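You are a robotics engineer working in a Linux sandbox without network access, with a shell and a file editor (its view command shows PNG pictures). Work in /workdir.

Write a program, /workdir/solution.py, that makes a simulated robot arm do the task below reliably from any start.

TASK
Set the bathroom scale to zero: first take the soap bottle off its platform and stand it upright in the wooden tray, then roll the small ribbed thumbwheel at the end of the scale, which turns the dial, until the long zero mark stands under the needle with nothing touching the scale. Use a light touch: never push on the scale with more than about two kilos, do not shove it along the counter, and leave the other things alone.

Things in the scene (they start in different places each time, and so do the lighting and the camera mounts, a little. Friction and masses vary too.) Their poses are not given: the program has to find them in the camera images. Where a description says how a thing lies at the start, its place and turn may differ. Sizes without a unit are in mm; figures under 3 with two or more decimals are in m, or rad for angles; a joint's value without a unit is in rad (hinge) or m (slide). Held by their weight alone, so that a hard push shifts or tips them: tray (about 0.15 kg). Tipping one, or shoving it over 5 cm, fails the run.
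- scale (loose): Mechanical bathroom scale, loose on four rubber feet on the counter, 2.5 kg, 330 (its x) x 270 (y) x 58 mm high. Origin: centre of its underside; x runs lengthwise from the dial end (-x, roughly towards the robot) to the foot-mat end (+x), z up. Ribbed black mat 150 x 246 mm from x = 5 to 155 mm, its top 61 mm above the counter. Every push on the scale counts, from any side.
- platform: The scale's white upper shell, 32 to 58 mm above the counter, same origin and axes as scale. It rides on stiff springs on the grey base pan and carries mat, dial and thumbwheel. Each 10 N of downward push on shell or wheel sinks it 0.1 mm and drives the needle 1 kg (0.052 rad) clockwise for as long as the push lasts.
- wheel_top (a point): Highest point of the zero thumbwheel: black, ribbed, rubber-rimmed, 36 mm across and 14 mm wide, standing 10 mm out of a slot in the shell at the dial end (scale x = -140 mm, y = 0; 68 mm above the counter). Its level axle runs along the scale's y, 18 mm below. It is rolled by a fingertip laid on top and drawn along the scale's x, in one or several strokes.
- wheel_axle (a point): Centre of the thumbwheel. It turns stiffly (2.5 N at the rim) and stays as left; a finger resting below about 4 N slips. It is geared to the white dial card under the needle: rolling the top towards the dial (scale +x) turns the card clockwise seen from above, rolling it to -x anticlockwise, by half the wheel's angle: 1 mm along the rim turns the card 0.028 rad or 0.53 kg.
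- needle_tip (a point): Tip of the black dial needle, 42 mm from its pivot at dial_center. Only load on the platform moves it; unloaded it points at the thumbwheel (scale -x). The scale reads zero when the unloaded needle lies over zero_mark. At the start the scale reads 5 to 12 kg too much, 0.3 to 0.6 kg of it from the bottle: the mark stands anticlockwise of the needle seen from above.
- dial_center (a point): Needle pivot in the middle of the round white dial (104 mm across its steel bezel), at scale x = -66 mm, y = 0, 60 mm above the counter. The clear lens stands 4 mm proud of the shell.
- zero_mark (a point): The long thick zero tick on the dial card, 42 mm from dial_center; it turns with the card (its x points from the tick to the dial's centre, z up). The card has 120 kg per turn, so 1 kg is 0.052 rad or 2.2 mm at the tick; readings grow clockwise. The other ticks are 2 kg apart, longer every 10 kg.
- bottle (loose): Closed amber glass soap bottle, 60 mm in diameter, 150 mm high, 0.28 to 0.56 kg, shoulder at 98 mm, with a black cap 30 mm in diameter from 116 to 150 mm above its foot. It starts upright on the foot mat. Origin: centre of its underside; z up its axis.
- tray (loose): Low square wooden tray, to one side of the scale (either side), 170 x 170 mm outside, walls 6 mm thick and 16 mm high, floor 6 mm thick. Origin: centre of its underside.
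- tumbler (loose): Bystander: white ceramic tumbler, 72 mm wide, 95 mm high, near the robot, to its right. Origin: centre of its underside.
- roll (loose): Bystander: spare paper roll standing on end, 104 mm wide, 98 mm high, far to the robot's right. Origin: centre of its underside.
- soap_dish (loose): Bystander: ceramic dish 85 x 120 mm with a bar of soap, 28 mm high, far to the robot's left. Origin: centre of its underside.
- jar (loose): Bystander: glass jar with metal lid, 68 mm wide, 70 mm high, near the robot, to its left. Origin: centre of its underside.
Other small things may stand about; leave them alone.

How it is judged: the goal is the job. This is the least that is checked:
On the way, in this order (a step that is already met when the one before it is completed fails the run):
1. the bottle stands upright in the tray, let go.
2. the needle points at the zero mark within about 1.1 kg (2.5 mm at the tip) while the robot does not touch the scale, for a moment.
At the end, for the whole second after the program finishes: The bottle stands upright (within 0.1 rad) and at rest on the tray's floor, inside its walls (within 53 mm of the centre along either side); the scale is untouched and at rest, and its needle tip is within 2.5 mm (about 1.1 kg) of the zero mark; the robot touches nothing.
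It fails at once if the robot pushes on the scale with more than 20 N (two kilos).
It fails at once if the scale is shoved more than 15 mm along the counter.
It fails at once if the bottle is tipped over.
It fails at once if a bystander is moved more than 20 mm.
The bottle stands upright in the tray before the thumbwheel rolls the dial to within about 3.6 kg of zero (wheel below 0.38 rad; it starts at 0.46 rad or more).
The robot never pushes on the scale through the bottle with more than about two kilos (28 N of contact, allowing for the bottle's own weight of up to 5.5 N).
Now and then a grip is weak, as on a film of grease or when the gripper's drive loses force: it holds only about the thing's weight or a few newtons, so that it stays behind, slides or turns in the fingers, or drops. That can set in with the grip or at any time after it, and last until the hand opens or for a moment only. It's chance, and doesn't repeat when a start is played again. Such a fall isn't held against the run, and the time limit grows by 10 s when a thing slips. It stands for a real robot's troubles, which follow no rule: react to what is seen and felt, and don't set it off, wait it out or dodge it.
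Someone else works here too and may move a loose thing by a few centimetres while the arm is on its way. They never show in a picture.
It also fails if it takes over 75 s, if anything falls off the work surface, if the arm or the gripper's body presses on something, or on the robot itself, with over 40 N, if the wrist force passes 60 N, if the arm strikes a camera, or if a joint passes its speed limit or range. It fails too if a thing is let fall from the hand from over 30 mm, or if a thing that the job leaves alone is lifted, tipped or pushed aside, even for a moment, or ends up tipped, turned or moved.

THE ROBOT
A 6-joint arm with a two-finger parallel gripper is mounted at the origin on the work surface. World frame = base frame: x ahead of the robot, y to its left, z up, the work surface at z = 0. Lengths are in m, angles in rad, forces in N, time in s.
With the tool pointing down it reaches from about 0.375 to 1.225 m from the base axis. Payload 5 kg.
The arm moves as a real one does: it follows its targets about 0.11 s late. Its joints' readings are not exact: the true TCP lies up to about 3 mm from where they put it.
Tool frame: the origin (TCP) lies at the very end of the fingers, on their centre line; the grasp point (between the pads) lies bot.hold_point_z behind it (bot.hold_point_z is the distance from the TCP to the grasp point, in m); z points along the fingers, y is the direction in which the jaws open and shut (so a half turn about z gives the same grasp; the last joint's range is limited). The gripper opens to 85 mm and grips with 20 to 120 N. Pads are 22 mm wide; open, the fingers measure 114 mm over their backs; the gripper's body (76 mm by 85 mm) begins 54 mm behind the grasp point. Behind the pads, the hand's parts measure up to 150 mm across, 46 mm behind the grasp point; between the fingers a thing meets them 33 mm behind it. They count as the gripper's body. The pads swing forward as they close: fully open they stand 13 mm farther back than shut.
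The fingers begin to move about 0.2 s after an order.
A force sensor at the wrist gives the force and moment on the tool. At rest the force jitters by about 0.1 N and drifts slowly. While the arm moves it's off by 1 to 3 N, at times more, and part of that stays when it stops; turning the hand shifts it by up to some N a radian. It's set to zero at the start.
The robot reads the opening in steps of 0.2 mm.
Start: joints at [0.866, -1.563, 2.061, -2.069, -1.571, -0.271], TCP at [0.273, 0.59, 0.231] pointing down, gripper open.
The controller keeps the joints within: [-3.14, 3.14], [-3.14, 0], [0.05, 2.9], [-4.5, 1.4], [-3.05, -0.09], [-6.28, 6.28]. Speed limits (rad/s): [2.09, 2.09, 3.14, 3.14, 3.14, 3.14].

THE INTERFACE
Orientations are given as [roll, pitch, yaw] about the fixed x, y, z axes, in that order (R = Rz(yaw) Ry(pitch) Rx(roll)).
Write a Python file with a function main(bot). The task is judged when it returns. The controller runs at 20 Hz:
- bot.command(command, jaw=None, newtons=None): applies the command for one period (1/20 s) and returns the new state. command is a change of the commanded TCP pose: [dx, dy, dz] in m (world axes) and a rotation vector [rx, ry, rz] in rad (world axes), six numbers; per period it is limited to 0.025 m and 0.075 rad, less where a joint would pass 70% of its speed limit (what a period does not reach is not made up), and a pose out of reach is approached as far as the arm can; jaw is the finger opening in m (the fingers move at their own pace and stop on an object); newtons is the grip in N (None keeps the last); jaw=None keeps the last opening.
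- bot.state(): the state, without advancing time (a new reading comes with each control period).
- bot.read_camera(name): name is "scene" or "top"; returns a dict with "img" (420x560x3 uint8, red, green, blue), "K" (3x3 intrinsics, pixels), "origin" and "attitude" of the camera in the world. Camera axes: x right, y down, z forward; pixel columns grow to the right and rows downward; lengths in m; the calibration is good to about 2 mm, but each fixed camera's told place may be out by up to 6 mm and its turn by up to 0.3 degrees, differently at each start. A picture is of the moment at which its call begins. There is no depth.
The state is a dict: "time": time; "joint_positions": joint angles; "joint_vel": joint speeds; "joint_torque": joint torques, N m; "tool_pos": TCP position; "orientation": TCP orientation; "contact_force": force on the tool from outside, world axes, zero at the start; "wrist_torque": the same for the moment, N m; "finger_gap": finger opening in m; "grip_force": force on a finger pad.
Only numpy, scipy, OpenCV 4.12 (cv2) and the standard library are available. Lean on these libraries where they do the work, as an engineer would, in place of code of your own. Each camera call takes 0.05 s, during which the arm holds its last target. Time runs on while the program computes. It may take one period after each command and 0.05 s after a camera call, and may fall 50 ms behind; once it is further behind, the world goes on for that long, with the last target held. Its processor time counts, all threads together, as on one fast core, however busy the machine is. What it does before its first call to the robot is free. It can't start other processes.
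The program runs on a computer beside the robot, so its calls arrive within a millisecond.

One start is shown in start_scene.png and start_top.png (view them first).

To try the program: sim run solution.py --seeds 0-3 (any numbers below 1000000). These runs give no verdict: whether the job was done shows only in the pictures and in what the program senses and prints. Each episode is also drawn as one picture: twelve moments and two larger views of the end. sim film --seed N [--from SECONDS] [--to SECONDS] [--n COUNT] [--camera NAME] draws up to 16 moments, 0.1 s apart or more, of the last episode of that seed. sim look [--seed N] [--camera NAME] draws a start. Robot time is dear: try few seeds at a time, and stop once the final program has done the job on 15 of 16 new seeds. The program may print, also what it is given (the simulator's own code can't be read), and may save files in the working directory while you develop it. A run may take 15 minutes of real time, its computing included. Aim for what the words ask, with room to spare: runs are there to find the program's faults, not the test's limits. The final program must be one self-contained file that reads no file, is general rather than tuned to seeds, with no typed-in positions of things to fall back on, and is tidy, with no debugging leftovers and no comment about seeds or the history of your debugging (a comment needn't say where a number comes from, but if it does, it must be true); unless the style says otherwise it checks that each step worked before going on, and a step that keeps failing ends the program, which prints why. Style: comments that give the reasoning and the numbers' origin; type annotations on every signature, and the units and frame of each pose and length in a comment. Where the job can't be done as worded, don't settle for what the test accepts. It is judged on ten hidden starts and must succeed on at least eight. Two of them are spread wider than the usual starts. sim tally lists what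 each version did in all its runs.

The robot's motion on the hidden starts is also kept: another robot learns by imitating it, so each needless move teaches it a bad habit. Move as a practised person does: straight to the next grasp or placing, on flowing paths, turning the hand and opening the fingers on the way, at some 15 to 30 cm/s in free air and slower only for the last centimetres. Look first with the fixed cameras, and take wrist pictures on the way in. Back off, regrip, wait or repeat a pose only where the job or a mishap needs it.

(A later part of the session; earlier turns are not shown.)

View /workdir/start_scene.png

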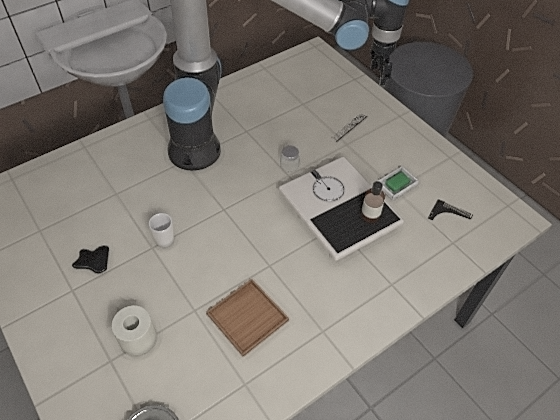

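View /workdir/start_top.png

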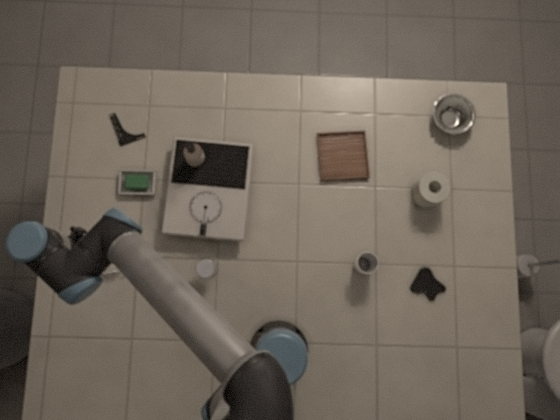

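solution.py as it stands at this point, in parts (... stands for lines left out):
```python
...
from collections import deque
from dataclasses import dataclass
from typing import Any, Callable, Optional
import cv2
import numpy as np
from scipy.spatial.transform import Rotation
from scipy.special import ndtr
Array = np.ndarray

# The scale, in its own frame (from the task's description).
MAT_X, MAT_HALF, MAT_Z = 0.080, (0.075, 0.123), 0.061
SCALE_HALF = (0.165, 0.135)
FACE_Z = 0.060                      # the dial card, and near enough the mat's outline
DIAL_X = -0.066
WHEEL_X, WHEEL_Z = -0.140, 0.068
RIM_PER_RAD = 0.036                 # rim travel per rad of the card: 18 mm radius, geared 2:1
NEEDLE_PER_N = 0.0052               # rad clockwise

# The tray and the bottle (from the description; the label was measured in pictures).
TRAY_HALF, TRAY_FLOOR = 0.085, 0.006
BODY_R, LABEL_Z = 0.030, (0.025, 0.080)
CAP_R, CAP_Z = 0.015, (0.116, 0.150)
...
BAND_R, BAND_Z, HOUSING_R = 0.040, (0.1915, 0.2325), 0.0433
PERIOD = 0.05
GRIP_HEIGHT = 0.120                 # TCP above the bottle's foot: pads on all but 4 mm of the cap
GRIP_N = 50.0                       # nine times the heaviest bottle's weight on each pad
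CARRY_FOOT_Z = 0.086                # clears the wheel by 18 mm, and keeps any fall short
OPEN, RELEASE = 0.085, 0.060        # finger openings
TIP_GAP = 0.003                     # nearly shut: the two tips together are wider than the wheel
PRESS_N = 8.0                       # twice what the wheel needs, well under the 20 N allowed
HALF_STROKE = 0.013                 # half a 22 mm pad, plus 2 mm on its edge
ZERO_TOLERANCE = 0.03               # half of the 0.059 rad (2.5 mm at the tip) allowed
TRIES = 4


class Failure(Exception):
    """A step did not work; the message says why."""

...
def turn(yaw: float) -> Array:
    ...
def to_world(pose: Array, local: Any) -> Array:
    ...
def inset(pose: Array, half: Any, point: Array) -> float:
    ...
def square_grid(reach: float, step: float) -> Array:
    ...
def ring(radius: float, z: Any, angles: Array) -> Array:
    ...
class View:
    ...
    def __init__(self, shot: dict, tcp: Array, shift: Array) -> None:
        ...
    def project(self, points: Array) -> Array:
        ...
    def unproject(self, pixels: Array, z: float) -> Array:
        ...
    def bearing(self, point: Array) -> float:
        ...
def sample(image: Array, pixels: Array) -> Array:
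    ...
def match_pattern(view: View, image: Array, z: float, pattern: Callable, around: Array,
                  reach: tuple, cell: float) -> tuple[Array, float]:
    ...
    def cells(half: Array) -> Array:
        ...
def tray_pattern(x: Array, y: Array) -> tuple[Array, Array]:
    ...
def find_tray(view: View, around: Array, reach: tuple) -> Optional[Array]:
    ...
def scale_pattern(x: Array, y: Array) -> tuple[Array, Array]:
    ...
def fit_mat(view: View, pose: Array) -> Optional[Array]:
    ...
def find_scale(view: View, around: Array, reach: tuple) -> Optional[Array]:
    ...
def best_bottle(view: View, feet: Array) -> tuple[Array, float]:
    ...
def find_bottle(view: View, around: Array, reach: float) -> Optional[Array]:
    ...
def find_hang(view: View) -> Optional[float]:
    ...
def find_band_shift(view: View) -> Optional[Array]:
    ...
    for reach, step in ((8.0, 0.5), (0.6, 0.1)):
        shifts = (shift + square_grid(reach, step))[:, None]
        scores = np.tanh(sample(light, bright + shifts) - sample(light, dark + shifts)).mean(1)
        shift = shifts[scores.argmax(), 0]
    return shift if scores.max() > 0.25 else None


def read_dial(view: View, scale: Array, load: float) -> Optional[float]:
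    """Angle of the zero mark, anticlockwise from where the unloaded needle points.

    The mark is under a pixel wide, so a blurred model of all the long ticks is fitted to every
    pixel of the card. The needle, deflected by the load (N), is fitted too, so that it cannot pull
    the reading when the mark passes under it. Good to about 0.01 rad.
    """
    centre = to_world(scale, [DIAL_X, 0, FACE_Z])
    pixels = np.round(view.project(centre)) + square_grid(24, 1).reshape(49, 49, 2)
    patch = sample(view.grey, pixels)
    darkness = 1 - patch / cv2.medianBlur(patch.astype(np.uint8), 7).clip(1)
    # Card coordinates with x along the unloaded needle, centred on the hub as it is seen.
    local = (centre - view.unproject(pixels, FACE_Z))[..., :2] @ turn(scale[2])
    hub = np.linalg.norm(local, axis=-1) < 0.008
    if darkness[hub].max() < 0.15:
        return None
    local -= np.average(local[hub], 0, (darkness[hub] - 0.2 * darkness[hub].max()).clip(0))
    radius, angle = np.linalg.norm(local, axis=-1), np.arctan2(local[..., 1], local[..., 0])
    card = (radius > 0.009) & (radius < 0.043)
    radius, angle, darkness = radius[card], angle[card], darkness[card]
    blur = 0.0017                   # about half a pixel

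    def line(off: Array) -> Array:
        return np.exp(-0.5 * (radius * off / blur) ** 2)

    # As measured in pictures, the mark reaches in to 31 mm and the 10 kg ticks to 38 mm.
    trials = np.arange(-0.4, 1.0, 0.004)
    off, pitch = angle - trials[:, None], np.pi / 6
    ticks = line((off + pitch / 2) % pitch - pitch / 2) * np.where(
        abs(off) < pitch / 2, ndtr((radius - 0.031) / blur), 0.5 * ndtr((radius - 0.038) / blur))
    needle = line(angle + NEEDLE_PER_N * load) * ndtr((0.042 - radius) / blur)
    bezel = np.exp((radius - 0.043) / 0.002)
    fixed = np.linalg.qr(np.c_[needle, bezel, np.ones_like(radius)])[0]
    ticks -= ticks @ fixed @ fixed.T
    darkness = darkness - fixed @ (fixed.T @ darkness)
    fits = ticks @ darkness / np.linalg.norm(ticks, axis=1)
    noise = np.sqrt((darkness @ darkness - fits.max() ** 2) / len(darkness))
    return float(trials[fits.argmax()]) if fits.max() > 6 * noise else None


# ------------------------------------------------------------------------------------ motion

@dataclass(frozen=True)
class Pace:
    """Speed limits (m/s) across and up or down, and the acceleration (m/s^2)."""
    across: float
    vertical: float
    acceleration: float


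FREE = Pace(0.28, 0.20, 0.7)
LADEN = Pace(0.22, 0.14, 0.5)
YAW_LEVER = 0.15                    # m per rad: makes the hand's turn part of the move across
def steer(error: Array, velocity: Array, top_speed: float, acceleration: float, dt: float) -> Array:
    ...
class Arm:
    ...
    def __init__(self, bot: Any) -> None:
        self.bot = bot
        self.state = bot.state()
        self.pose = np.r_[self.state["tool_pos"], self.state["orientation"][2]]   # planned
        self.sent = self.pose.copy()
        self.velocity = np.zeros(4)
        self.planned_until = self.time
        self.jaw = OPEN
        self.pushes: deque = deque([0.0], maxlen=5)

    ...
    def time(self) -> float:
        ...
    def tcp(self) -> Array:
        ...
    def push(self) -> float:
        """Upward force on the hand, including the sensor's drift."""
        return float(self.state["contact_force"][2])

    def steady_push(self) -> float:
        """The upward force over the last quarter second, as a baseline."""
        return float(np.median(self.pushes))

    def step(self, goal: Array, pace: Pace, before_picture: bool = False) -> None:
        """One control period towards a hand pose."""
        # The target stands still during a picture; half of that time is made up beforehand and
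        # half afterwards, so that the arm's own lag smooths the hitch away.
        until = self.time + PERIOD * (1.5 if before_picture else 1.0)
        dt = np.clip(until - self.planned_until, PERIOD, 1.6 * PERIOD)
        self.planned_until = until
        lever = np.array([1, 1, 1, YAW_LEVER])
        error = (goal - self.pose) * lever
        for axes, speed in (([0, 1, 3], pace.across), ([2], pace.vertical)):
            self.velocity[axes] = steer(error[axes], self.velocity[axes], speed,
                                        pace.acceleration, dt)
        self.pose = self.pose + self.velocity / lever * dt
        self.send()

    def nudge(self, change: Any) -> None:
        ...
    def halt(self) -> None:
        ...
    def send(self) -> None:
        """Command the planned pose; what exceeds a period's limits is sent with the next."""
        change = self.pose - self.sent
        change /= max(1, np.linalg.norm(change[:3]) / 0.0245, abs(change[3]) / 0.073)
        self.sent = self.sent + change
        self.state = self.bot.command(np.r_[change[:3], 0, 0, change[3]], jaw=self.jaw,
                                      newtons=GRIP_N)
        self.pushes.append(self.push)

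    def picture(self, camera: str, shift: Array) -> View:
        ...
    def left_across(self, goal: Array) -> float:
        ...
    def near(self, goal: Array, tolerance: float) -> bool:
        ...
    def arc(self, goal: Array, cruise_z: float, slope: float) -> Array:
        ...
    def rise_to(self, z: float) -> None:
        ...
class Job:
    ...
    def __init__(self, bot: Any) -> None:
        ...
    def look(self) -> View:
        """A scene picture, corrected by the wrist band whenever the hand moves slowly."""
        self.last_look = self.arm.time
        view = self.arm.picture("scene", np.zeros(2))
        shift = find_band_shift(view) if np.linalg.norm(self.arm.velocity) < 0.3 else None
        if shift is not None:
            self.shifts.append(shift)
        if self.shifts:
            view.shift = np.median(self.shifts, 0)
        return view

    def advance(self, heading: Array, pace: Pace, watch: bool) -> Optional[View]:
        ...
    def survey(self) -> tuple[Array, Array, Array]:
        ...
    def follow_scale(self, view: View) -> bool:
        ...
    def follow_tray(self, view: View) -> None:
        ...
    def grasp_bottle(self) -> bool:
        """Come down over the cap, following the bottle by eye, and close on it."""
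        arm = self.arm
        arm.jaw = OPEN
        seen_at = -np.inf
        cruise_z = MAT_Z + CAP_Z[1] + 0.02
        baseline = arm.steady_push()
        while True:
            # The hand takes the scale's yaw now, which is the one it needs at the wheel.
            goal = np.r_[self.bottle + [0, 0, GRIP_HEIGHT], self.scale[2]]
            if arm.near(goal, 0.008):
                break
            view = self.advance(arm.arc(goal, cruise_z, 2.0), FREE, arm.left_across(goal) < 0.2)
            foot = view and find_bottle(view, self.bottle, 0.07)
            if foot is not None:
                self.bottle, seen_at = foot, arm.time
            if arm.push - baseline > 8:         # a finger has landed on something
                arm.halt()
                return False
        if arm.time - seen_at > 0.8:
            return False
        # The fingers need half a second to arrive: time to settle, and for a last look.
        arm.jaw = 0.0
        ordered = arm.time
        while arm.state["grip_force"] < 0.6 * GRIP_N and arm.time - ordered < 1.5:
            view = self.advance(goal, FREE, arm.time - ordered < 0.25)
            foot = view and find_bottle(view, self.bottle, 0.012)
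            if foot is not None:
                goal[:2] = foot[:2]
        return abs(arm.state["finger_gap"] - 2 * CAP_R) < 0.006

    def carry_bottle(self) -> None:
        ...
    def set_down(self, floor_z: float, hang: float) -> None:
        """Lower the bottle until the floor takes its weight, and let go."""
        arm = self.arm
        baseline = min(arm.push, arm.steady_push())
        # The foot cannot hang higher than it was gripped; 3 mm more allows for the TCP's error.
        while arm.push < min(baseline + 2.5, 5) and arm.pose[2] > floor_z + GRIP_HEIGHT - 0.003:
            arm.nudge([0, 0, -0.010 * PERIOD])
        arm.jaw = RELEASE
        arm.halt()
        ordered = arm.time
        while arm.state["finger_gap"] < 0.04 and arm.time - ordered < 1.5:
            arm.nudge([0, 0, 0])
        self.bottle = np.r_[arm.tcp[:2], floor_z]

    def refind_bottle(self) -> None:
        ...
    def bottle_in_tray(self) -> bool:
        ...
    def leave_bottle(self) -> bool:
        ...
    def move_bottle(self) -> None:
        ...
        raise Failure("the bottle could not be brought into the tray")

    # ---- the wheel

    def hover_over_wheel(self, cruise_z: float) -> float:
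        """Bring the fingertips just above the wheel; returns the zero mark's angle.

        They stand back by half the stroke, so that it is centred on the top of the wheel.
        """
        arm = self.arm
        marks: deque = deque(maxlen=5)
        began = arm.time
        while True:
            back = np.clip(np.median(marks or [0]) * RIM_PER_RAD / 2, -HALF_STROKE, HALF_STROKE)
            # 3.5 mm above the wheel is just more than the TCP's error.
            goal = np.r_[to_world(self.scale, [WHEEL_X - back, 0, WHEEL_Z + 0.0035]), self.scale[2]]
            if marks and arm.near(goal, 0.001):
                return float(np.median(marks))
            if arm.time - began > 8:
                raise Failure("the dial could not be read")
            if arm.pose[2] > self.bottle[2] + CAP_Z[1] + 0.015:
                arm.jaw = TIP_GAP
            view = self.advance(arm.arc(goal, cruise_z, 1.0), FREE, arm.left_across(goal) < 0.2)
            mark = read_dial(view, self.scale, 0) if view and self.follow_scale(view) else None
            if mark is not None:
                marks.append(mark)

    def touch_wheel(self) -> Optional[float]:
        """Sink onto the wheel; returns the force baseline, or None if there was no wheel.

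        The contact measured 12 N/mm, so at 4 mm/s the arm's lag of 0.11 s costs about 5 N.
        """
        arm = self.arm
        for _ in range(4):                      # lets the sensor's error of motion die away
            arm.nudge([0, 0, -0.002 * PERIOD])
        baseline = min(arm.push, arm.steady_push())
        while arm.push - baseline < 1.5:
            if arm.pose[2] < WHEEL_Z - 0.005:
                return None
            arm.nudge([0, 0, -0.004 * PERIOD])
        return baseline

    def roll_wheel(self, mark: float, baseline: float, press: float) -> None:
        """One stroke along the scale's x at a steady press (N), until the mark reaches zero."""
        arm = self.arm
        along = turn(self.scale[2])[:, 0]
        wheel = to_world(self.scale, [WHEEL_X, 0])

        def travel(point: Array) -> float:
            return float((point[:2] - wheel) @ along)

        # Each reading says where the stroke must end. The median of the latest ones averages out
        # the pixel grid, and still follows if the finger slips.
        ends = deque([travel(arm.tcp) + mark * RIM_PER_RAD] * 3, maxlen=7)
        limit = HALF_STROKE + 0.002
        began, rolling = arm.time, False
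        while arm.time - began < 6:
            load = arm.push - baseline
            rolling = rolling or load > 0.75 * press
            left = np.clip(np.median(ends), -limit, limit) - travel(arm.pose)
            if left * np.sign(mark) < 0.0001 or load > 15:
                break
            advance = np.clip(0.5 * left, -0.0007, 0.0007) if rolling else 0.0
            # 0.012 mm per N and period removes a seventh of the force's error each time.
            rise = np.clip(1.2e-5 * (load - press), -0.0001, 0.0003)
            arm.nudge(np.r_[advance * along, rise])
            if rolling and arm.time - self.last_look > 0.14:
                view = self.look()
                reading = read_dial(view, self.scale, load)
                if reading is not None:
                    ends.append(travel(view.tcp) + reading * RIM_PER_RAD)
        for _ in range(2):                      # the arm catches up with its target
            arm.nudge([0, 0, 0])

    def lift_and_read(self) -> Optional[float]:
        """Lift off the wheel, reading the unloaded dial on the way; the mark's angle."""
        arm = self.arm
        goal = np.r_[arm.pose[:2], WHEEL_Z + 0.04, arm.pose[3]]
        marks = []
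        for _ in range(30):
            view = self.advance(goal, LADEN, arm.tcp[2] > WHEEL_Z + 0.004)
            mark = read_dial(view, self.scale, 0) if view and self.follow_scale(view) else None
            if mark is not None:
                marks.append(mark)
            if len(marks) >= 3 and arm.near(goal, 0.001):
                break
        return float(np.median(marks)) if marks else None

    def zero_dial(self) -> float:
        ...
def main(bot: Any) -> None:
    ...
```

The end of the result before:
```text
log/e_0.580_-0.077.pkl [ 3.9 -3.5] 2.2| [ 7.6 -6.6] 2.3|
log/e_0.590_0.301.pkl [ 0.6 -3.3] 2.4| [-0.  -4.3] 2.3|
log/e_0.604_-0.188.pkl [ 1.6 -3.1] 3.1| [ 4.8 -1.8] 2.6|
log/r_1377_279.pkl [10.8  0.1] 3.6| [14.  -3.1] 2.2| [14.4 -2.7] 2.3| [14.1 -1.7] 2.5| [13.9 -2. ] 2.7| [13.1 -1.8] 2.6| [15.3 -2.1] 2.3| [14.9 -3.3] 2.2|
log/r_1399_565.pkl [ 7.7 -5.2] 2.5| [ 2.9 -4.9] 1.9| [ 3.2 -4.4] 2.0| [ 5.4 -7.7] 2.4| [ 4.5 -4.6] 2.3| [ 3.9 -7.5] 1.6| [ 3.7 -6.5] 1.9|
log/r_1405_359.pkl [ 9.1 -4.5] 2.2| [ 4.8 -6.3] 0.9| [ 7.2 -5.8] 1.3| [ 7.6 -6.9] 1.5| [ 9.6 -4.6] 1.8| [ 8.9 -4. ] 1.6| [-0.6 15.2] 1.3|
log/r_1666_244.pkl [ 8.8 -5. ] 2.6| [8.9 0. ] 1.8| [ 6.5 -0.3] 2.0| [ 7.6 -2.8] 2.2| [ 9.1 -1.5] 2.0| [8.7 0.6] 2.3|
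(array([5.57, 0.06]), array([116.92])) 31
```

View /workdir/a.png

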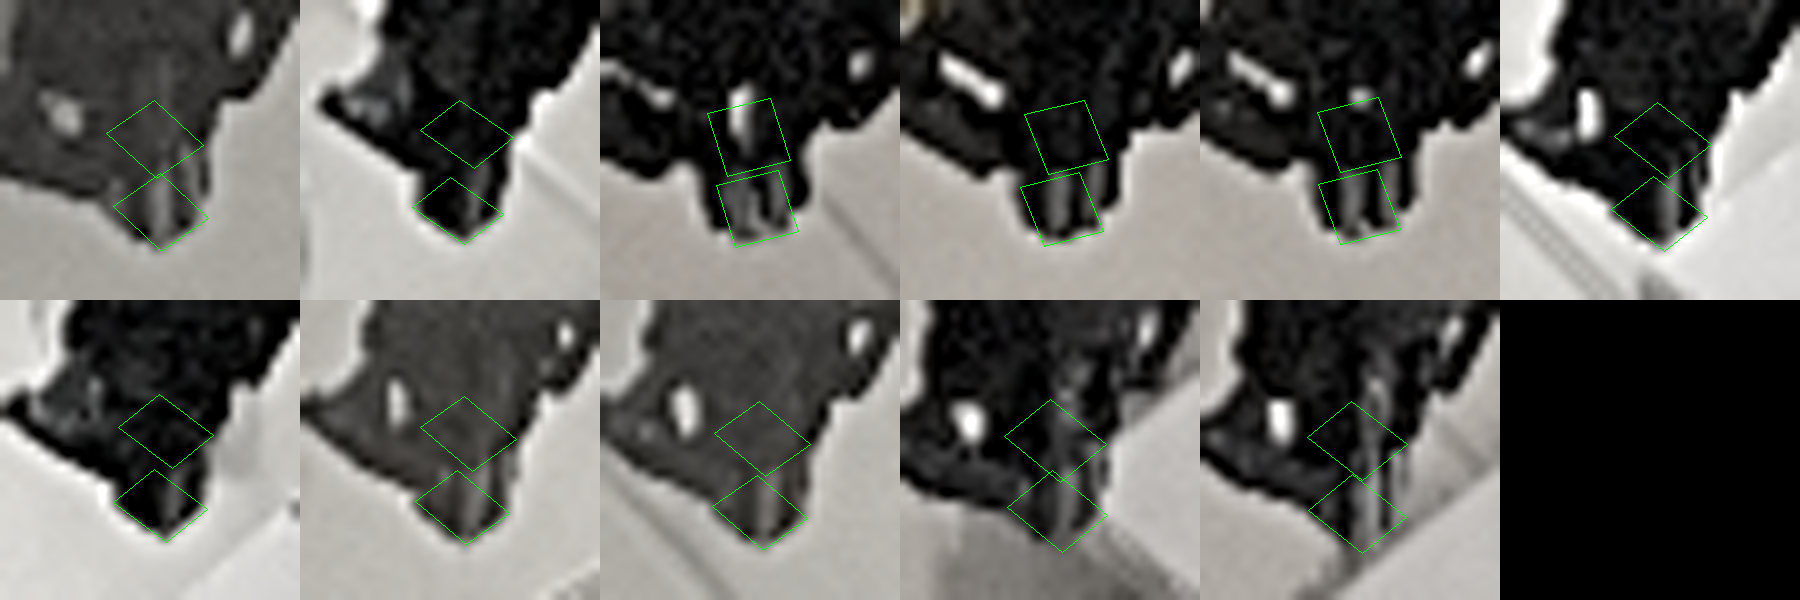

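```bash
cd /workdir; cat > w.py <<'E'
import pickle,glob,numpy as np,cv2,sys
import solution as S
from solution import *
np.set_printoptions(precision=1,suppress=True,linewidth=200)
if float(sys.argv[1]): S.BAND_R,S.BAND_Z=.040,(float(sys.argv[1])-.041,float(sys.argv[1]))
for f in sorted(glob.glob(sys.argv[2])):
  L=pickle.load(open(f,'rb'));P=[]
  for n,tag,st,c in L['im']:
    if n=='scene' and tag in('roll','roll_wheel'):
        v=View(c,st['tool_pos'],np.zeros(2));v.shift=find_band_shift(v)
        P.append(find_scale(v,np.r_[v.tcp[:2]+[.14,0],0],(.1,.1,.5)))
        if len(P)>3: break
  p=np.median(P,0);w=to_world(p,[WHEEL_X,0]);print(f,'az %.2f'%(v.bearing(w)-p[2]));last=-99
  for r in L['st']:
    s=r[2];F=s['contact_force']
    if r[0] in('roll','roll_wheel') and F[2]>5:
        o=(s['tool_pos'][:2]-w)@turn(p[2])*1e3
        if abs(o[0]-last)>1.9: last=o[0];print('  ',o,'z %.2f'%(s['tool_pos'][2]*1e3+F[2]/12),F[:2]@turn(p[2]),'%.1f'%F[2])
E
python3 w.py .217 'log/*'
```

```text
log/e_0.580_-0.077.pkl az -0.64
   [-9.5  3.5] z 67.99 [-3.4  1.8] 9.2
   [-7.5  3.5] z 68.23 [-3.1  2.8] 10.7
   [-5.5  3.5] z 68.24 [-2.8  2.7] 9.6
   [-3.5  3.5] z 68.22 [-2.8  2.6] 9.1
   [-1.6  3.5] z 68.22 [-2.8  2.3] 9.0
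   [0.4 3.5] z 68.22 [-2.6  2.4] 9.0
   [2.4 3.5] z 68.21 [-2.8  2.5] 8.8
log/e_0.590_0.301.pkl az -0.93
   [-8.   5.4] z 68.01 [-3.4 -0.4] 8.0
   [-6.   5.3] z 68.13 [-3.2 -1.1] 9.0
   [-3.9  5.3] z 68.16 [-3.2 -1.4] 9.3
   [-1.9  5.3] z 68.17 [-3.1 -1.6] 9.3
   [0.1 5.3] z 68.17 [-3.1 -1.6] 9.3
   [2.1 5.3] z 68.18 [-3.  -1.4] 9.4
   [4.1 5.3] z 68.16 [-3.  -1.8] 9.1
log/e_0.604_-0.188.pkl az -0.15
   [-8.6  5.2] z 67.71 [-3.4  0.6] 8.1
   [-6.6  5.2] z 68.00 [-3.7  1.3] 10.4
   [-4.5  5.2] z 68.16 [-3.   0.8] 10.4
   [-2.6  5.2] z 68.15 [-3.1  1. ] 9.4
   [-0.6  5.2] z 68.17 [-3.1  0.8] 9.4
   [1.4 5.2] z 68.18 [-2.9  0.9] 9.3
   [3.4 5.2] z 68.18 [-2.7  1. ] 9.3
log/r_1377_279.pkl az -0.15
   [-15.    1.5] z 65.79 [-1.2  0.5] 5.0
   [-13.    1.5] z 66.51 [-12.1   0.6] 17.0
   [-11.1   1.2] z 67.40 [-9.7  1.9] 18.9
   [-8.9  1.5] z 67.95 [-6.1  1.5] 15.4
log/r_1399_565.pkl az -0.93
   [-18.3  12.5] z 64.35 [-1.  -0.2] 5.1
   [-15.4  12.5] z 64.52 [-8.4 -0.9] 12.2
   [-7.1 12.9] z 63.28 [-5.6  8.7] 5.1
   [-12.2  10.2] z 66.78 [-1.6 -0.6] 5.0
   [-10.   10.2] z 67.12 [-6.3 -0.8] 12.7
   [-7.3 10.2] z 67.58 [-5.  -0.9] 13.8
   [-5.3 10.3] z 67.78 [-4.1 -1.1] 13.5
   [-2.9 10.3] z 67.90 [-3.4 -1.7] 12.6
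log/r_1405_359.pkl az -0.64
   [-16.9   7. ] z 65.57 [-0.3  0.8] 5.3
   [-15.   7.] z 65.99 [-9.6  0.4] 13.4
   [-12.5   6.6] z 67.10 [-8.8  3.1] 18.7
   [-14.4   6.9] z 66.58 [-0.7  0.7] 5.4
   [-12.2   6.8] z 67.20 [-7.6  2.8] 16.2
   [-9.6  6.7] z 67.86 [-4.9  2.9] 13.7
   [-7.7  6.7] z 68.10 [-3.9  3.3] 14.6
log/r_1666_244.pkl az -0.86
   [-16.7   9.9] z 65.14 [-1.4  0.4] 5.1
   [-14.7   9.9] z 65.54 [-8.4  0.4] 13.3
   [-12.2  10.2] z 66.59 [-10.5   0.2] 18.6
   [-10.2  10. ] z 67.38 [-7.   1.2] 16.2
   [-7.7 10.2] z 67.85 [-4.8  1.4] 14.9
```

```bash
cd /workdir; sed -i 's/^BAND_R, BAND_Z, HOUSING_R = .*/BAND_R, BAND_Z, HOUSING_R = 0.040, (0.176, 0.217), 0.0433/' solution.py
cat > probetail.py <<'E'

def main(bot):
    job=Job(bot); arm=job.arm; job.bottle[2]=-1
    job.hover_over_wheel(.24); p=job.scale.copy()
    def go(xy,z):
        g=np.r_[to_world(p,[WHEEL_X+xy[0],xy[1],z]),p[2]]
        while not arm.near(g,.0003): arm.step(g,FREE)
    print('az',job.look().bearing(arm.tcp)-p[2],p,job.shifts[-1])
    for d in np.array([[1,0],[-1,0],[0,1],[0,-1]]):
        go(d*.002,.071); b=job.touch_wheel(); z0=None; out=[]
        for i in range(130):
            load=arm.push-b
            arm.nudge(np.r_[turn(p[2])@d*(.00018 if i>6 else 0),np.clip(3e-5*(load-2.5),-.0001,.0003)])
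            z=arm.tcp[2]*1e3+(arm.push-b)/12; o=(arm.tcp[:2]-to_world(p,[WHEEL_X,0]))@turn(p[2])@d*1e3
            if i==7: z0=z
            if i>7 and i%6==0: out.append('%.1f:%.2f/%.0f'%(o,z-z0,arm.push-b))
            if z0 and z<z0-1.6: break
        print(d,round(z0,2),*out); arm.rise_to(.073)
E
cat solution.py probetail.py > probe.py; sim run probe.py --seeds 1-4
```

```text
seed 1: ran (28.55 s)
  peaks (forces smoothed over 0.04 s; joint_speed as a share of its limit): {'wrist_N': 6.73, 'joint_speed': 0.29}
  printed:
    az -0.9263089149442157 [0.59148829 0.29589579 0.12407542] [0.8 0.7]
    [1 0] 67.98 2.5:0.09/4 3.6:0.05/2 4.6:0.08/3 5.7:0.05/2 6.8:0.04/2 7.9:-0.05/2 9.0:-0.18/2 10.1:-0.36/1 11.2:-0.59/1 12.3:-0.90/1 13.4:-1.23/1 14.4:-1.60/0
    [-1  0] 68.01 2.3:-0.02/2 3.3:-0.02/2 4.3:-0.03/2 5.4:-0.03/2 6.4:-0.03/3 7.5:-0.03/3 8.6:-0.06/3 9.7:-0.16/2 10.8:-0.24/2 12.0:-0.41/2 13.2:-0.65/1 14.3:-0.96/1 15.5:-1.32/0
    [0 1] 67.98 2.6:0.01/2 3.7:0.01/2 4.8:0.01/2 5.9:-0.01/2 6.9:-0.00/3 8.0:-0.01/3 9.1:-0.01/3 10.2:-0.04/2 11.3:-0.08/2 12.3:-0.14/2 13.4:-0.17/2 14.5:-0.37/1 15.7:-0.82/0 16.7:-1.28/-0
    [ 0 -1] 68.01 2.4:0.00/2 3.4:-0.00/2 4.5:-0.01/2 5.6:-0.04/2 6.7:-0.03/2 7.7:-0.02/3 8.8:-0.05/2 9.9:-0.08/2 11.0:-0.09/2 12.1:-0.14/2 13.2:-0.20/2 14.2:-0.32/2 15.4:-0.78/0 16.5:-1.21/0 17.6:-1.61/0
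seed 2: ran (29.75 s)
  peaks (forces smoothed over 0.04 s; joint_speed as a share of its limit): {'wrist_N': 6.81, 'joint_speed': 0.33}
  printed:
    az -0.15038431267420654 [ 0.60411173 -0.19351165 -0.33187914] [ 1.2 -2.3]
    [1 0] 67.98 2.5:0.08/3 3.5:0.06/3 4.6:0.05/2 5.7:0.03/2 6.8:0.03/2 7.8:0.01/2 9.0:-0.07/2 10.1:-0.21/2 11.2:-0.36/1 12.3:-0.61/1 13.4:-0.92/1 14.4:-1.26/0
    [-1  0] 67.98 2.3:-0.01/1 3.3:0.01/2 4.3:0.00/2 5.4:-0.02/2 6.4:-0.01/2 7.5:-0.04/2 8.7:-0.11/2 9.8:-0.25/2 10.9:-0.44/2 12.1:-0.69/1 13.2:-0.98/1 14.4:-1.36/1
    [0 1] 67.96 2.5:-0.01/2 3.6:-0.00/2 4.6:-0.03/2 5.7:-0.02/2 6.8:-0.04/3 7.9:-0.05/2 9.0:-0.04/2 10.0:-0.07/2 11.1:-0.11/2 12.2:-0.15/2 13.3:-0.23/2 14.4:-0.35/2 15.6:-0.90/-0 16.7:-1.39/-0
    [ 0 -1] 68.01 2.4:0.01/2 3.5:0.00/2 4.5:-0.00/3 5.6:-0.02/3 6.7:-0.05/2 7.8:-0.03/3 8.9:-0.04/2 9.9:-0.06/3 11.0:-0.12/2 12.1:-0.17/2 13.2:-0.23/2 14.3:-0.38/2 15.4:-0.84/0 16.5:-1.24/0 17.6:-1.64/0
seed 3: ran (28.9 s, 0.05 s of it while the program computed)
  peaks (forces smoothed over 0.04 s; joint_speed as a share of its limit): {'wrist_N': 6.76, 'joint_speed': 0.35}
  printed:
    az -0.8563296289787512 [0.58571197 0.14695284 0.16590171] [-0.2  0.3]
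    [1 0] 67.99 2.4:0.04/3 3.5:0.01/2 4.6:0.05/3 5.7:0.04/3 6.7:0.03/3 7.8:-0.05/2 8.9:-0.12/2 10.0:-0.27/1 11.1:-0.48/1 12.2:-0.75/1 13.3:-1.04/1 14.4:-1.40/0
    [-1  0] 67.97 2.3:-0.05/1 3.2:-0.02/2 4.3:-0.04/2 5.3:-0.05/2 6.4:-0.07/2 7.4:-0.06/3 8.6:-0.11/2 9.7:-0.23/2 10.9:-0.39/2 12.0:-0.61/1 13.2:-0.86/1 14.3:-1.21/1 15.4:-1.63/0
    [0 1] 67.96 2.6:0.01/2 3.6:0.00/3 4.7:-0.02/2 5.8:-0.03/2 6.8:-0.04/2 7.9:-0.03/3 9.0:-0.04/2 10.1:-0.07/2 11.2:-0.11/2 12.3:-0.15/2 13.4:-0.20/2 14.4:-0.30/2 15.6:-0.79/-0 16.7:-1.26/-0
    [ 0 -1] 67.96 2.4:0.02/2 3.5:0.00/2 4.5:-0.00/3 5.6:-0.03/2 6.7:-0.02/3 7.8:-0.01/3 8.9:-0.04/2 10.0:-0.06/2 11.0:-0.09/2 12.1:-0.15/2 13.2:-0.22/2 14.3:-0.39/1 15.4:-0.89/-0 16.5:-1.34/-0
seed 4: ran (30.15 s, 0.05 s of it while the program computed)
  peaks (forces smoothed over 0.04 s; joint_speed as a share of its limit): {'wrist_N': 6.85, 'joint_speed': 0.34}
  printed:
    az -0.13777111066940828 [ 0.59129318 -0.22477339 -0.28846207] [-0.4 -2.7]
    [1 0] 67.98 2.5:0.06/3 3.5:0.01/2 4.6:0.03/3 5.7:0.04/2 6.8:0.04/3 7.9:-0.04/1 9.0:-0.15/2 10.1:-0.32/1 11.2:-0.52/1 12.3:-0.79/1 13.4:-1.11/1 14.4:-1.46/1
    [-1  0] 67.98 2.3:-0.04/1 3.3:-0.02/2 4.3:-0.03/2 5.4:-0.03/2 6.5:-0.02/2 7.5:-0.03/2 8.7:-0.10/2 9.8:-0.18/2 10.9:-0.34/2 12.1:-0.56/1 13.2:-0.83/1 14.3:-1.16/1 15.5:-1.57/0
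    [0 1] 67.97 2.5:0.00/2 3.6:-0.01/2 4.6:-0.04/2 5.7:-0.03/2 6.8:-0.03/3 7.9:-0.04/2 9.0:-0.04/3 10.0:-0.06/2 11.1:-0.10/2 12.2:-0.11/2 13.3:-0.16/2 14.4:-0.24/2 15.5:-0.42/1 16.7:-0.91/0 17.8:-1.30/0
    [ 0 -1] 67.98 2.5:-0.00/2 3.6:-0.01/2 4.6:-0.02/2 5.7:-0.05/2 6.8:-0.03/3 7.9:-0.03/2 9.0:-0.08/2 10.0:-0.10/2 11.1:-0.12/2 12.2:-0.17/2 13.3:-0.26/2 14.4:-0.58/0 15.5:-1.04/-0 16.6:-1.49/-0
seed 1 drawn, picture: /workdir/pics/film_15_1.png
seed 2 drawn, picture: /workdir/pics/film_15_2.png
seed 3 drawn, picture: /workdir/pics/film_15_3.png
seed 4 drawn, picture: /workdir/pics/film_15_4.png
4 run
```

```bash
cd /workdir; cat > d2.py <<'E'
import pickle,glob,numpy as np,cv2,sys
from solution import *
np.set_printoptions(precision=3,suppress=True,linewidth=200)
# stack rectified dials in the card's frame and in the needle's frame
acc=[];accn=[];ims=[]
g=np.arange(-.056,.056,.0002);X,Y=np.meshgrid(-g,-g,indexing='ij')
def rectd(v,p,a):
    l=np.dstack([X,Y])@turn(a).T+[DIAL_X,0]
    im=cv2.remap(v.grey,v.project(to_world(p,np.insert(l,2,.0615,axis=-1))).astype(np.float32),None,cv2.INTER_CUBIC)
    return im/np.median(im)
for f in sorted(glob.glob('log/*')):
  L=pickle.load(open(f,'rb'));k=0
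  for n,tag,st,c in L['im']:
    if n=='scene' and tag in('roll','roll_wheel','lift_and_read','off'):
        v=View(c,st['tool_pos'],np.zeros(2))
        p=find_scale(v,np.r_[v.tcp[:2]+[.14,0],0],(.1,.1,.5));ld=max(st['contact_force'][2],0)
        m=read_dial(v,p,ld)
        if m is not None and m>.15: acc.append(rectd(v,p,m)); accn.append(rectd(v,p,-ld*.0052))
        if (m is None or abs(m)<.03) and ld<1 and k<1: k+=1; ims.append(rectd(v,p,0));print(f,m)
a=np.mean(acc,0);b=np.mean(accn,0)
for r in(.015,.022,.028,.031,.034,.037,.040,.043):
    i=np.argmin(abs(g-r));print(r,[((np.median(x[i,230:330])-x[i,262:298]).sum()*.2).round(2) for x in(a,b)])
ims=[a,b]+ims;ims+=[a*0]*(-len(ims)%3)
cv2.imwrite('a.png',((np.vstack([np.hstack(ims[k:k+3]) for k in range(0,len(ims),3)])-.5)*400).clip(0,255).astype(np.uint8))
E
python3 d2.py
```

View /workdir/a.png

```text
log/r_1377_279.pkl 0.016000000000000347
log/r_1399_565.pkl None
log/r_1405_359.pkl None
0.015 [np.float32(0.2), np.float32(1.49)]
0.022 [np.float32(-0.04), np.float32(1.39)]
0.028 [np.float32(-0.08), np.float32(1.65)]
0.031 [np.float32(0.07), np.float32(1.3)]
0.034 [np.float32(1.15), np.float32(1.05)]
0.037 [np.float32(1.59), np.float32(1.11)]
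0.04 [np.float32(1.66), np.float32(1.22)]
0.043 [np.float32(1.61), np.float32(0.91)]
```

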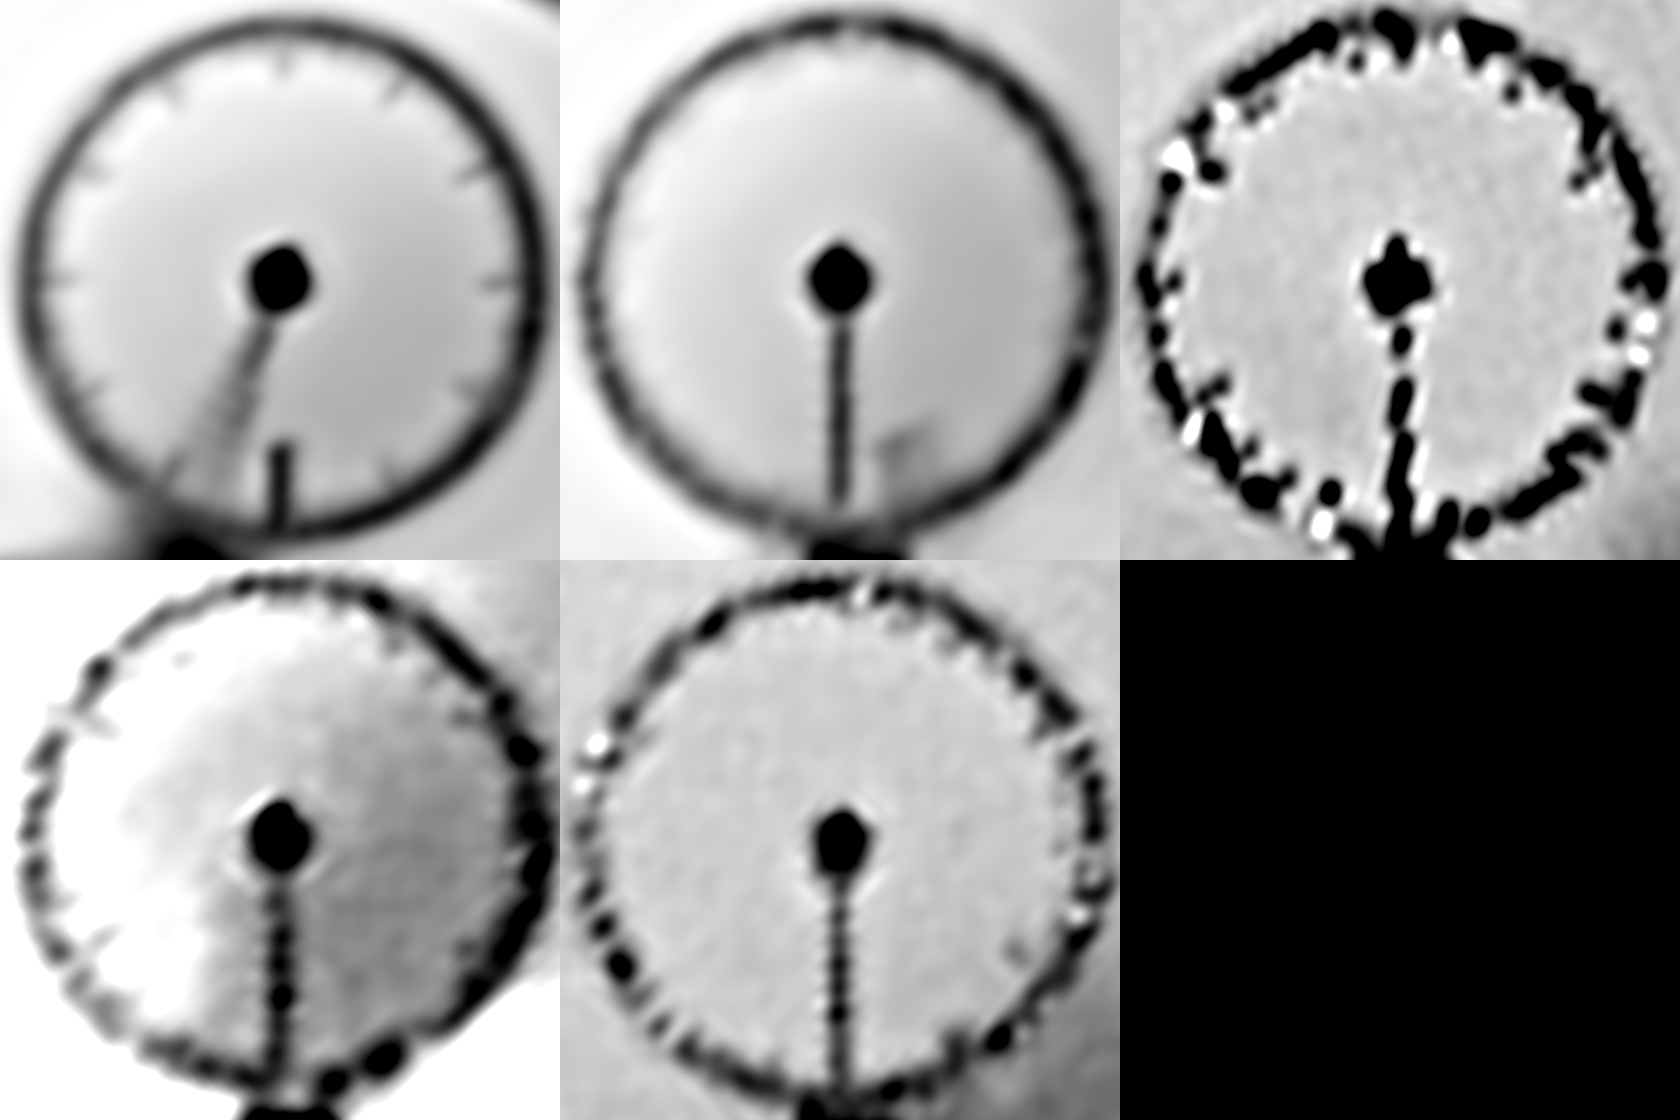

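```bash
cd /workdir; cat > ed.py <<'E'
import re
s=open('solution.py').read()
a=s.index('def read_dial'); b=s.index('# ------------------------------------------------------------------------------------ motion')
s=s[:a]+'''def read_dial(view: View, scale: Array, load: float) -> Optional[float]:
    """Angle of the zero mark, anticlockwise from where the unloaded needle points.

    The mark is under a pixel wide, so a blurred model of the needle (deflected by the load, in N)
    and all the long ticks is fitted to every pixel of the card. They share one contrast, so a mark
    hidden under the needle is recognised too. None if no angle clearly fits best.
    """
    centre = to_world(scale, [DIAL_X, 0, FACE_Z])
    pixels = np.round(view.project(centre)) + square_grid(24, 1).reshape(49, 49, 2)
    patch = sample(view.grey, pixels)
    darkness = 1 - patch / cv2.medianBlur(patch.astype(np.uint8), 7).clip(1)
    # Card coordinates with x along the unloaded needle, centred on the hub as it is seen.
    local = (centre - view.unproject(pixels, FACE_Z))[..., :2] @ turn(scale[2])
    hub = np.linalg.norm(local, axis=-1) < 0.008
    if darkness[hub].max() < 0.15:
        return None
    local -= np.average(local[hub], 0, (darkness[hub] - 0.2 * darkness[hub].max()).clip(0))
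    radius, angle = np.linalg.norm(local, axis=-1), np.arctan2(local[..., 1], local[..., 0])
    card = (radius > 0.009) & (radius < 0.044)
    radius, angle, darkness = radius[card], angle[card], darkness[card]
    blur = 0.0017                   # about half a pixel

    def line(off: Array) -> Array:
        return np.exp(-0.5 * (radius * off / blur) ** 2)

    # As measured in pictures, the mark reaches in to 32.5 mm and the 10 kg ticks to 39.5 mm; they
    # are about 1.2 and 0.5 times as wide as the needle, which is about 1.6 mm wide.
    trials = np.arange(-0.4, 1.0, 0.004)[:, None]
    pointing = -NEEDLE_PER_N * load
    needle_length = ndtr((0.043 - radius) / blur)
    covered = np.clip((0.0018 - radius * abs(trials - pointing)) / 0.0016, 0, 1) * needle_length
    off, pitch = angle - trials, np.pi / 6
    strength = np.where(abs(off) < pitch / 2, (1.2 - covered) * ndtr((radius - 0.0325) / blur),
                        0.5 * ndtr((radius - 0.0395) / blur))
    models = (strength * line((off + pitch / 2) % pitch - pitch / 2)
              + needle_length * line(angle - pointing))
    # The card's shade and the bezel's fringe say nothing about the angle.
    shade = np.linalg.qr(np.c_[np.ones_like(radius), np.exp((radius - 0.044) / 0.002)])[0]
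    models -= models @ shade @ shade.T
    darkness = darkness - shade @ (shade.T @ darkness)
    misfits = darkness @ darkness - (models @ darkness).clip(0) ** 2 / (models ** 2).sum(1)
    mark = float(trials[misfits.argmin(), 0])
    lead = misfits[abs(trials[:, 0] - mark) > 0.12].min() - misfits.min()
    return mark if lead > 12 * misfits.min() / len(darkness) else None


'''+s[b:]
open('solution.py','w').write(s)
E
python3 ed.py; cat > d3.py <<'E'
import pickle,glob,numpy as np,cv2,sys
src=open('solution.py').read().replace("return mark if lead > 12 * misfits.min() / len(darkness) else None","return mark,lead/misfits.min()*len(darkness)")
exec(src)
for f in sorted(glob.glob(sys.argv[1])):
  L=pickle.load(open(f,'rb'));out=[];last=''
  for n,tag,st,c in L['im']:
    if n=='scene' and tag in('pre','roll','roll_wheel','lift_and_read','off'):
        v=View(c,st['tool_pos'],np.zeros(2))
        p=find_scale(v,np.r_[v.tcp[:2]+[.14,0],0],(.1,.1,.5));ld=max(st['contact_force'][2],0)
        m=read_dial(v,p,ld)
        if tag!=last and tag[:4]=='roll': s0=v.tcp[:2];out.append('\n   ')
        last=tag
        out.append('%.3f(%.3f)/%d'%(m[0],m[0]+np.linalg.norm(v.tcp[:2]-s0)/.036,m[1]) if tag[:4]=='roll' else '[%.3f/%d]'%m)
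  print(f,*out)
E
python3 d3.py 'log/*'
```

```text
log/e_0.580_-0.077.pkl [0.464/413] 
    0.432(0.432)/350 0.404(0.433)/322 0.384(0.441)/502 0.360(0.445)/537 0.320(0.432)/536 0.300(0.440)/499 0.276(0.443)/491 0.240(0.435)/279 0.212(0.435)/291 0.188(0.439)/398 0.156(0.434)/307 0.132(0.438)/240 0.100(0.434)/446 0.076(0.438)/443 [0.052/529]
log/e_0.590_0.301.pkl [0.564/304] 
    0.556(0.556)/399 0.520(0.549)/277 0.488(0.546)/213 0.456(0.542)/319 0.432(0.546)/406 0.416(0.558)/183 0.376(0.546)/175 0.360(0.557)/246 0.328(0.553)/323 0.296(0.549)/300 0.268(0.549)/279 0.252(0.560)/249 0.216(0.552)/211 0.188(0.552)/213 [0.160/241]
log/e_0.604_-0.188.pkl [0.288/549] 
    0.292(0.292)/149 0.252(0.282)/117 0.220(0.280)/163 0.196(0.285)/285 0.168(0.285)/222 0.140(0.284)/138 0.116(0.288)/194 0.080(0.279)/141 0.032(0.259)/320 0.024(0.278)/312 0.004(0.286)/158 -0.004(0.306)/100 -0.064(0.273)/164 -0.080(0.285)/138 [-0.104/500]
log/r_1377_279.pkl 
    0.296(0.296)/203 0.292(0.308)/156 0.268(0.321)/207 [0.216/69] [0.216/64] [0.208/608] 
    0.216(0.216)/73 0.212(0.228)/67 [0.140/107] [0.140/112] [0.128/402] 
    0.144(0.144)/95 0.132(0.150)/201 [0.068/325] [0.072/322] [0.064/880] 
    0.072(0.072)/175 0.064(0.086)/120 [-0.008/136] [-0.008/126] [-0.008/424]
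log/r_1399_565.pkl 
    0.560(0.560)/352 0.560(0.578)/331 0.556(0.602)/323 0.536(0.625)/157 0.532(0.651)/225 0.484(0.644)/189 0.468(0.669)/188 0.452(0.694)/135 0.444(0.725)/155 0.436(0.755)/274 0.400(0.758)/168 0.392(0.788)/246 0.384(0.818)/221 0.364(0.836)/274 0.360(0.870)/181 0.328(0.876)/254 0.320(0.906)/324 0.300(0.924)/385 0.268(0.927)/295 [0.264/223] [0.260/129] [0.260/106] 
    0.264(0.264)/214 0.264(0.282)/281 0.224(0.284)/315 0.168(0.272)/221 0.124(0.271)/330 0.080(0.268)/404 0.044(0.272)/305 0.008(0.271)/457 -0.004(0.273)/428 [-0.008/125] [-0.004/82] [-0.012/40] [-0.008/49] [-0.004/50] [-0.004/44] [-0.004/50]
log/r_1405_359.pkl 
    0.460(0.460)/459 0.456(0.474)/581 0.428(0.482)/575 [0.384/479] [0.384/488] [0.380/510] 
    0.384(0.384)/497 0.384(0.402)/480 0.336(0.392)/441 [0.296/509] [0.296/500] [0.296/518] 
    0.296(0.296)/548 0.288(0.306)/537 [0.220/590] [0.220/487] [0.220/526] 
    0.216(0.216)/524 0.212(0.232)/614 [0.148/248] [0.148/328] [0.148/262] 
    0.144(0.144)/307 0.132(0.155)/452 0.088(0.153)/546 0.040(0.146)/477 0.004(0.142)/618 [-0.012/330] [-0.016/334] [-0.016/288] [-0.016/309]
log/r_1666_244.pkl 
    0.484(0.484)/232 0.480(0.497)/222 0.452(0.506)/216 [0.428/529] [0.432/510] [0.432/521] 
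    0.432(0.432)/309 0.432(0.449)/264 0.400(0.450)/561 [0.336/439] [0.336/443] [0.336/444] 
    0.344(0.344)/429 0.336(0.352)/537 [0.268/526] [0.268/503] [0.268/490] 
    0.272(0.272)/551 0.272(0.290)/494 [0.184/427] [0.188/429] [0.184/395] 
    0.184(0.184)/397 0.180(0.202)/461 0.136(0.202)/417 [0.076/662] [0.080/671] [0.076/690]
```

```bash
cd /workdir; cat > ed.py <<'E'
s=open('solution.py').read()
def rep(a,b):
    global s
    assert s.count(a)==1,a
    s=s.replace(a,b)
def between(a,b,new):
    global s
    i=s.index(a);j=s.index(b,i);s=s[:i]+new+s[j:]
rep("lead > 12 *","lead > 20 *")
rep("WHEEL_X, WHEEL_Z = -0.140, 0.068","WHEEL_X, WHEEL_Z, WHEEL_R = -0.140, 0.068, 0.018")
rep("RIM_PER_RAD = 0.036                 # rim travel per rad of the card: 18 mm radius, geared 2:1","RIM_PER_RAD = 2 * WHEEL_R           # rim travel per rad of the card, which turns half as far")
rep("HALF_STROKE = 0.013                 # half a 22 mm pad, plus 2 mm on its edge\n",
"""TIP_FLAT = 0.007                    # half length of the fingertips' flat end, measured by touch
# How far the TCP may be before and after the wheel's top. The tips' edge jams if it has to climb
# far up the wheel, but runs easily down the other side. Together they cover 12 kg in one stroke.
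STROKE_BEFORE, STROKE_AFTER = 0.009, 0.0145
""")
between("    def step(self, goal","    def send(",'''    def tick(self, before_picture: bool) -> float:
        """The span of time that the next command has to cover.

        The target stands still during a picture. Half of that time is made up beforehand and half
        afterwards, so that the arm's own lag smooths the hitch away.
        """
        until = self.time + PERIOD * (1.5 if before_picture else 1.0)
        span, self.planned_until = until - self.planned_until, until
        return float(np.clip(span, PERIOD, 1.6 * PERIOD))

    def step(self, goal: Array, pace: Pace, before_picture: bool = False) -> None:
        """One control period towards a hand pose."""
        dt = self.tick(before_picture)
        lever = np.array([1, 1, 1, YAW_LEVER])
        error = (goal - self.pose) * lever
        for axes, speed in (([0, 1, 3], pace.across), ([2], pace.vertical)):
            self.velocity[axes] = steer(error[axes], self.velocity[axes], speed,
                                        pace.acceleration, dt)
        self.pose = self.pose + self.velocity / lever * dt
        self.send()

    def creep(self, velocity: Any, before_picture: bool = False) -> None:
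        """One control period at a small velocity (x, y, z in m/s), for work in contact."""
        self.velocity = np.r_[velocity, 0.0]
        self.pose = self.pose + self.velocity * self.tick(before_picture)
        self.send()

    def halt(self) -> None:
        """Stop where the hand really is, rather than where its target has run ahead to."""
        self.pose = np.r_[self.tcp, self.pose[3]]
        self.creep([0, 0, 0])

''')
rep('''"""A scene picture, corrected by the wrist band whenever the hand moves slowly."""''','''"""A scene picture, corrected so that it agrees with the arm around the hand."""''')
rep("find_band_shift(view) if np.linalg.norm(self.arm.velocity) < 0.3 else None","find_band_shift(view)")
rep("arm.nudge([0, 0, -0.010 * PERIOD])","arm.creep([0, 0, -0.010])")
rep("""1.5:
            arm.nudge([0, 0, 0])""","""1.5:
            arm.creep([0, 0, 0])""")
rep("They stand back by half the stroke, so that it is centred on the top of the wheel.","They stand back by nearly half the stroke, so that it passes over the top of the wheel.")
rep("np.clip(np.median(marks or [0]) * RIM_PER_RAD / 2, -HALF_STROKE, HALF_STROKE)","np.clip(0.4 * RIM_PER_RAD * np.median(marks or [0]), -STROKE_BEFORE, STROKE_BEFORE)")
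rep("""            # 3.5 mm above the wheel is just more than the TCP's error.
""","""            # They stop 3 to 4 mm above the wheel, which is just more than the TCP's error.
""")
rep("WHEEL_Z + 0.0035]","WHEEL_Z + 0.003]")
between("    def touch_wheel","    def lift_and_read",'''    def touch_wheel(self) -> Optional[Array]:
        """Sink onto the wheel; returns the force (x, y, z) read just before, or None if missed.

        The contact measured 12 N/mm, so at 5 mm/s the arm's lag of 0.11 s adds about 7 N, which
        is about the press that is wanted.
        """
        arm = self.arm
        while arm.pose[2] > WHEEL_Z - 0.005:
            baseline = arm.steady_force()
            arm.creep([0, 0, -0.005])
            if arm.force[2] - baseline[2] > 1.5:
                return baseline
        return None

    def roll_wheel(self, mark: float, baseline: Array, press: float) -> None:
        """One stroke along the scale's x at a steady press (N), until the mark reaches zero."""
        arm = self.arm
        along = turn(self.scale[2])[:, 0] * np.sign(mark)
        wheel = to_world(self.scale, [WHEEL_X, 0])

        def travel(point: Array) -> float:
            return float((point[:2] - wheel) @ along)

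        # Each reading says where the stroke must end. The median of the latest ones averages out
        # the pixel grid, and still follows if the finger slips.
        ends = deque([travel(arm.tcp) + abs(mark) * RIM_PER_RAD] * 3, maxlen=5)
        began, rolling = arm.time, False
        while arm.time - began < 6:
            force = arm.force - baseline
            rolling = rolling or force[2] > 0.7 * press
            place = travel(arm.pose)
            left = min(np.median(ends), STROKE_AFTER) - place
            if left < 0.0001 or np.linalg.norm(force) > 15:
                break
            speed = min(0.012, 0.002 + 6 * left, np.linalg.norm(arm.velocity) + 0.004) * rolling
            # Beyond its flat end the tip rides on its edge and has to follow the wheel's curve.
            edge = place - np.clip(place, -TIP_FLAT, TIP_FLAT)
            rise = -speed * edge / np.sqrt(WHEEL_R ** 2 - edge ** 2)
            # 0.3 mm/s per N mends a wrong press in about 0.3 s, slowly enough for the arm's lag.
            rise += np.clip(0.0003 * (force[2] - press), -0.002, 0.005)
            due = rolling and arm.time - self.last_look > 0.14
            arm.creep(np.r_[speed * along, rise], due)
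            if due:
                view = self.look()
                reading = read_dial(view, self.scale, force[2])
                if reading is not None:
                    ends.append(travel(view.tcp) + reading * np.sign(mark) * RIM_PER_RAD)
        arm.creep([0, 0, 0])                    # the arm catches up with its target

''')
between("    @property\n    def push","    def tick",'''    @property
    def force(self) -> Array:
        """Force on the hand (x, y, z), including the sensor's drift."""
        return np.asarray(self.state["contact_force"])

    def steady_force(self) -> Array:
        """The force over the last quarter second, as a baseline."""
        return np.median(self.forces, 0)

''')
rep("self.pushes: deque = deque([0.0], maxlen=5)","self.forces = deque([self.force], maxlen=5)")
rep("self.pushes.append(self.push)","self.forces.append(self.force)")
rep("baseline = arm.steady_push()\n","baseline = arm.steady_force()[2]\n")
rep("baseline = min(arm.push, arm.steady_push())","baseline = arm.steady_force()[2]")
s=s.replace("arm.push ","arm.force[2] ")
open('solution.py','w').write(s)
E
python3 ed.py; mkdir -p old; mv log/* old; cat solution.py devtail.py > dev.py; sim run dev.py --seeds 0-7 | grep -v drawn
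```

```text
seed 0: ran (15.1 s, 0.05 s of it while the program computed)
  peaks (forces smoothed over 0.04 s; joint_speed as a share of its limit): {'wrist_N': 11.34, 'joint_speed': 0.36}
  printed:
    Done: the bottle is in the tray and the dial reads +0.23 kg.
    log/r_1405_359.pkl
seed 1: ran (15.0 s, 0.05 s of it while the program computed)
  peaks (forces smoothed over 0.04 s; joint_speed as a share of its limit): {'wrist_N': 9.68, 'joint_speed': 0.31}
  printed:
    Done: the bottle is in the tray and the dial reads -0.23 kg.
    log/r_1399_565.pkl
seed 2: ran (16.77 s, 0.12 s of it while the program computed)
  peaks (forces smoothed over 0.04 s; joint_speed as a share of its limit): {'wrist_N': 10.14, 'joint_speed': 0.33}; upsets: ['tray was moved 19 mm at 8.0 s']
  printed:
    Done: the bottle is in the tray and the dial reads -0.23 kg.
    log/r_1377_279.pkl
seed 3: ran (14.5 s, 0.05 s of it while the program computed)
  peaks (forces smoothed over 0.04 s; joint_speed as a share of its limit): {'wrist_N': 10.57, 'joint_speed': 0.25}; upsets: ['tray was moved 25 mm at 4.8 s']
  printed:
    Done: the bottle is in the tray and the dial reads -0.23 kg.
    log/r_1666_244.pkl
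seed 4: ran (15.35 s, 0.05 s of it while the program computed)
  peaks (forces smoothed over 0.04 s; joint_speed as a share of its limit): {'wrist_N': 10.34, 'joint_speed': 0.32}
  printed:
    Done: the bottle is in the tray and the dial reads +0.23 kg.
    log/r_1565_274.pkl
seed 5: ran (13.61 s, 0.06 s of it while the program computed)
  peaks (forces smoothed over 0.04 s; joint_speed as a share of its limit): {'wrist_N': 10.94, 'joint_speed': 0.36}
  printed:
    Done: the bottle is in the tray and the dial reads -0.15 kg.
    log/r_1437_356.pkl
seed 6: ran (16.86 s, 0.06 s of it while the program computed)
  peaks (forces smoothed over 0.04 s; joint_speed as a share of its limit): {'wrist_N': 11.44, 'joint_speed': 0.37}
  printed:
    Done: the bottle is in the tray and the dial reads -0.15 kg.
    log/r_1355_405.pkl
seed 7: ran (14.5 s)
  peaks (forces smoothed over 0.04 s; joint_speed as a share of its limit): {'wrist_N': 13.61, 'joint_speed': 0.31}
  printed:
    Done: the bottle is in the tray and the dial reads -0.23 kg.
    log/r_1247_358.pkl
8 run
```

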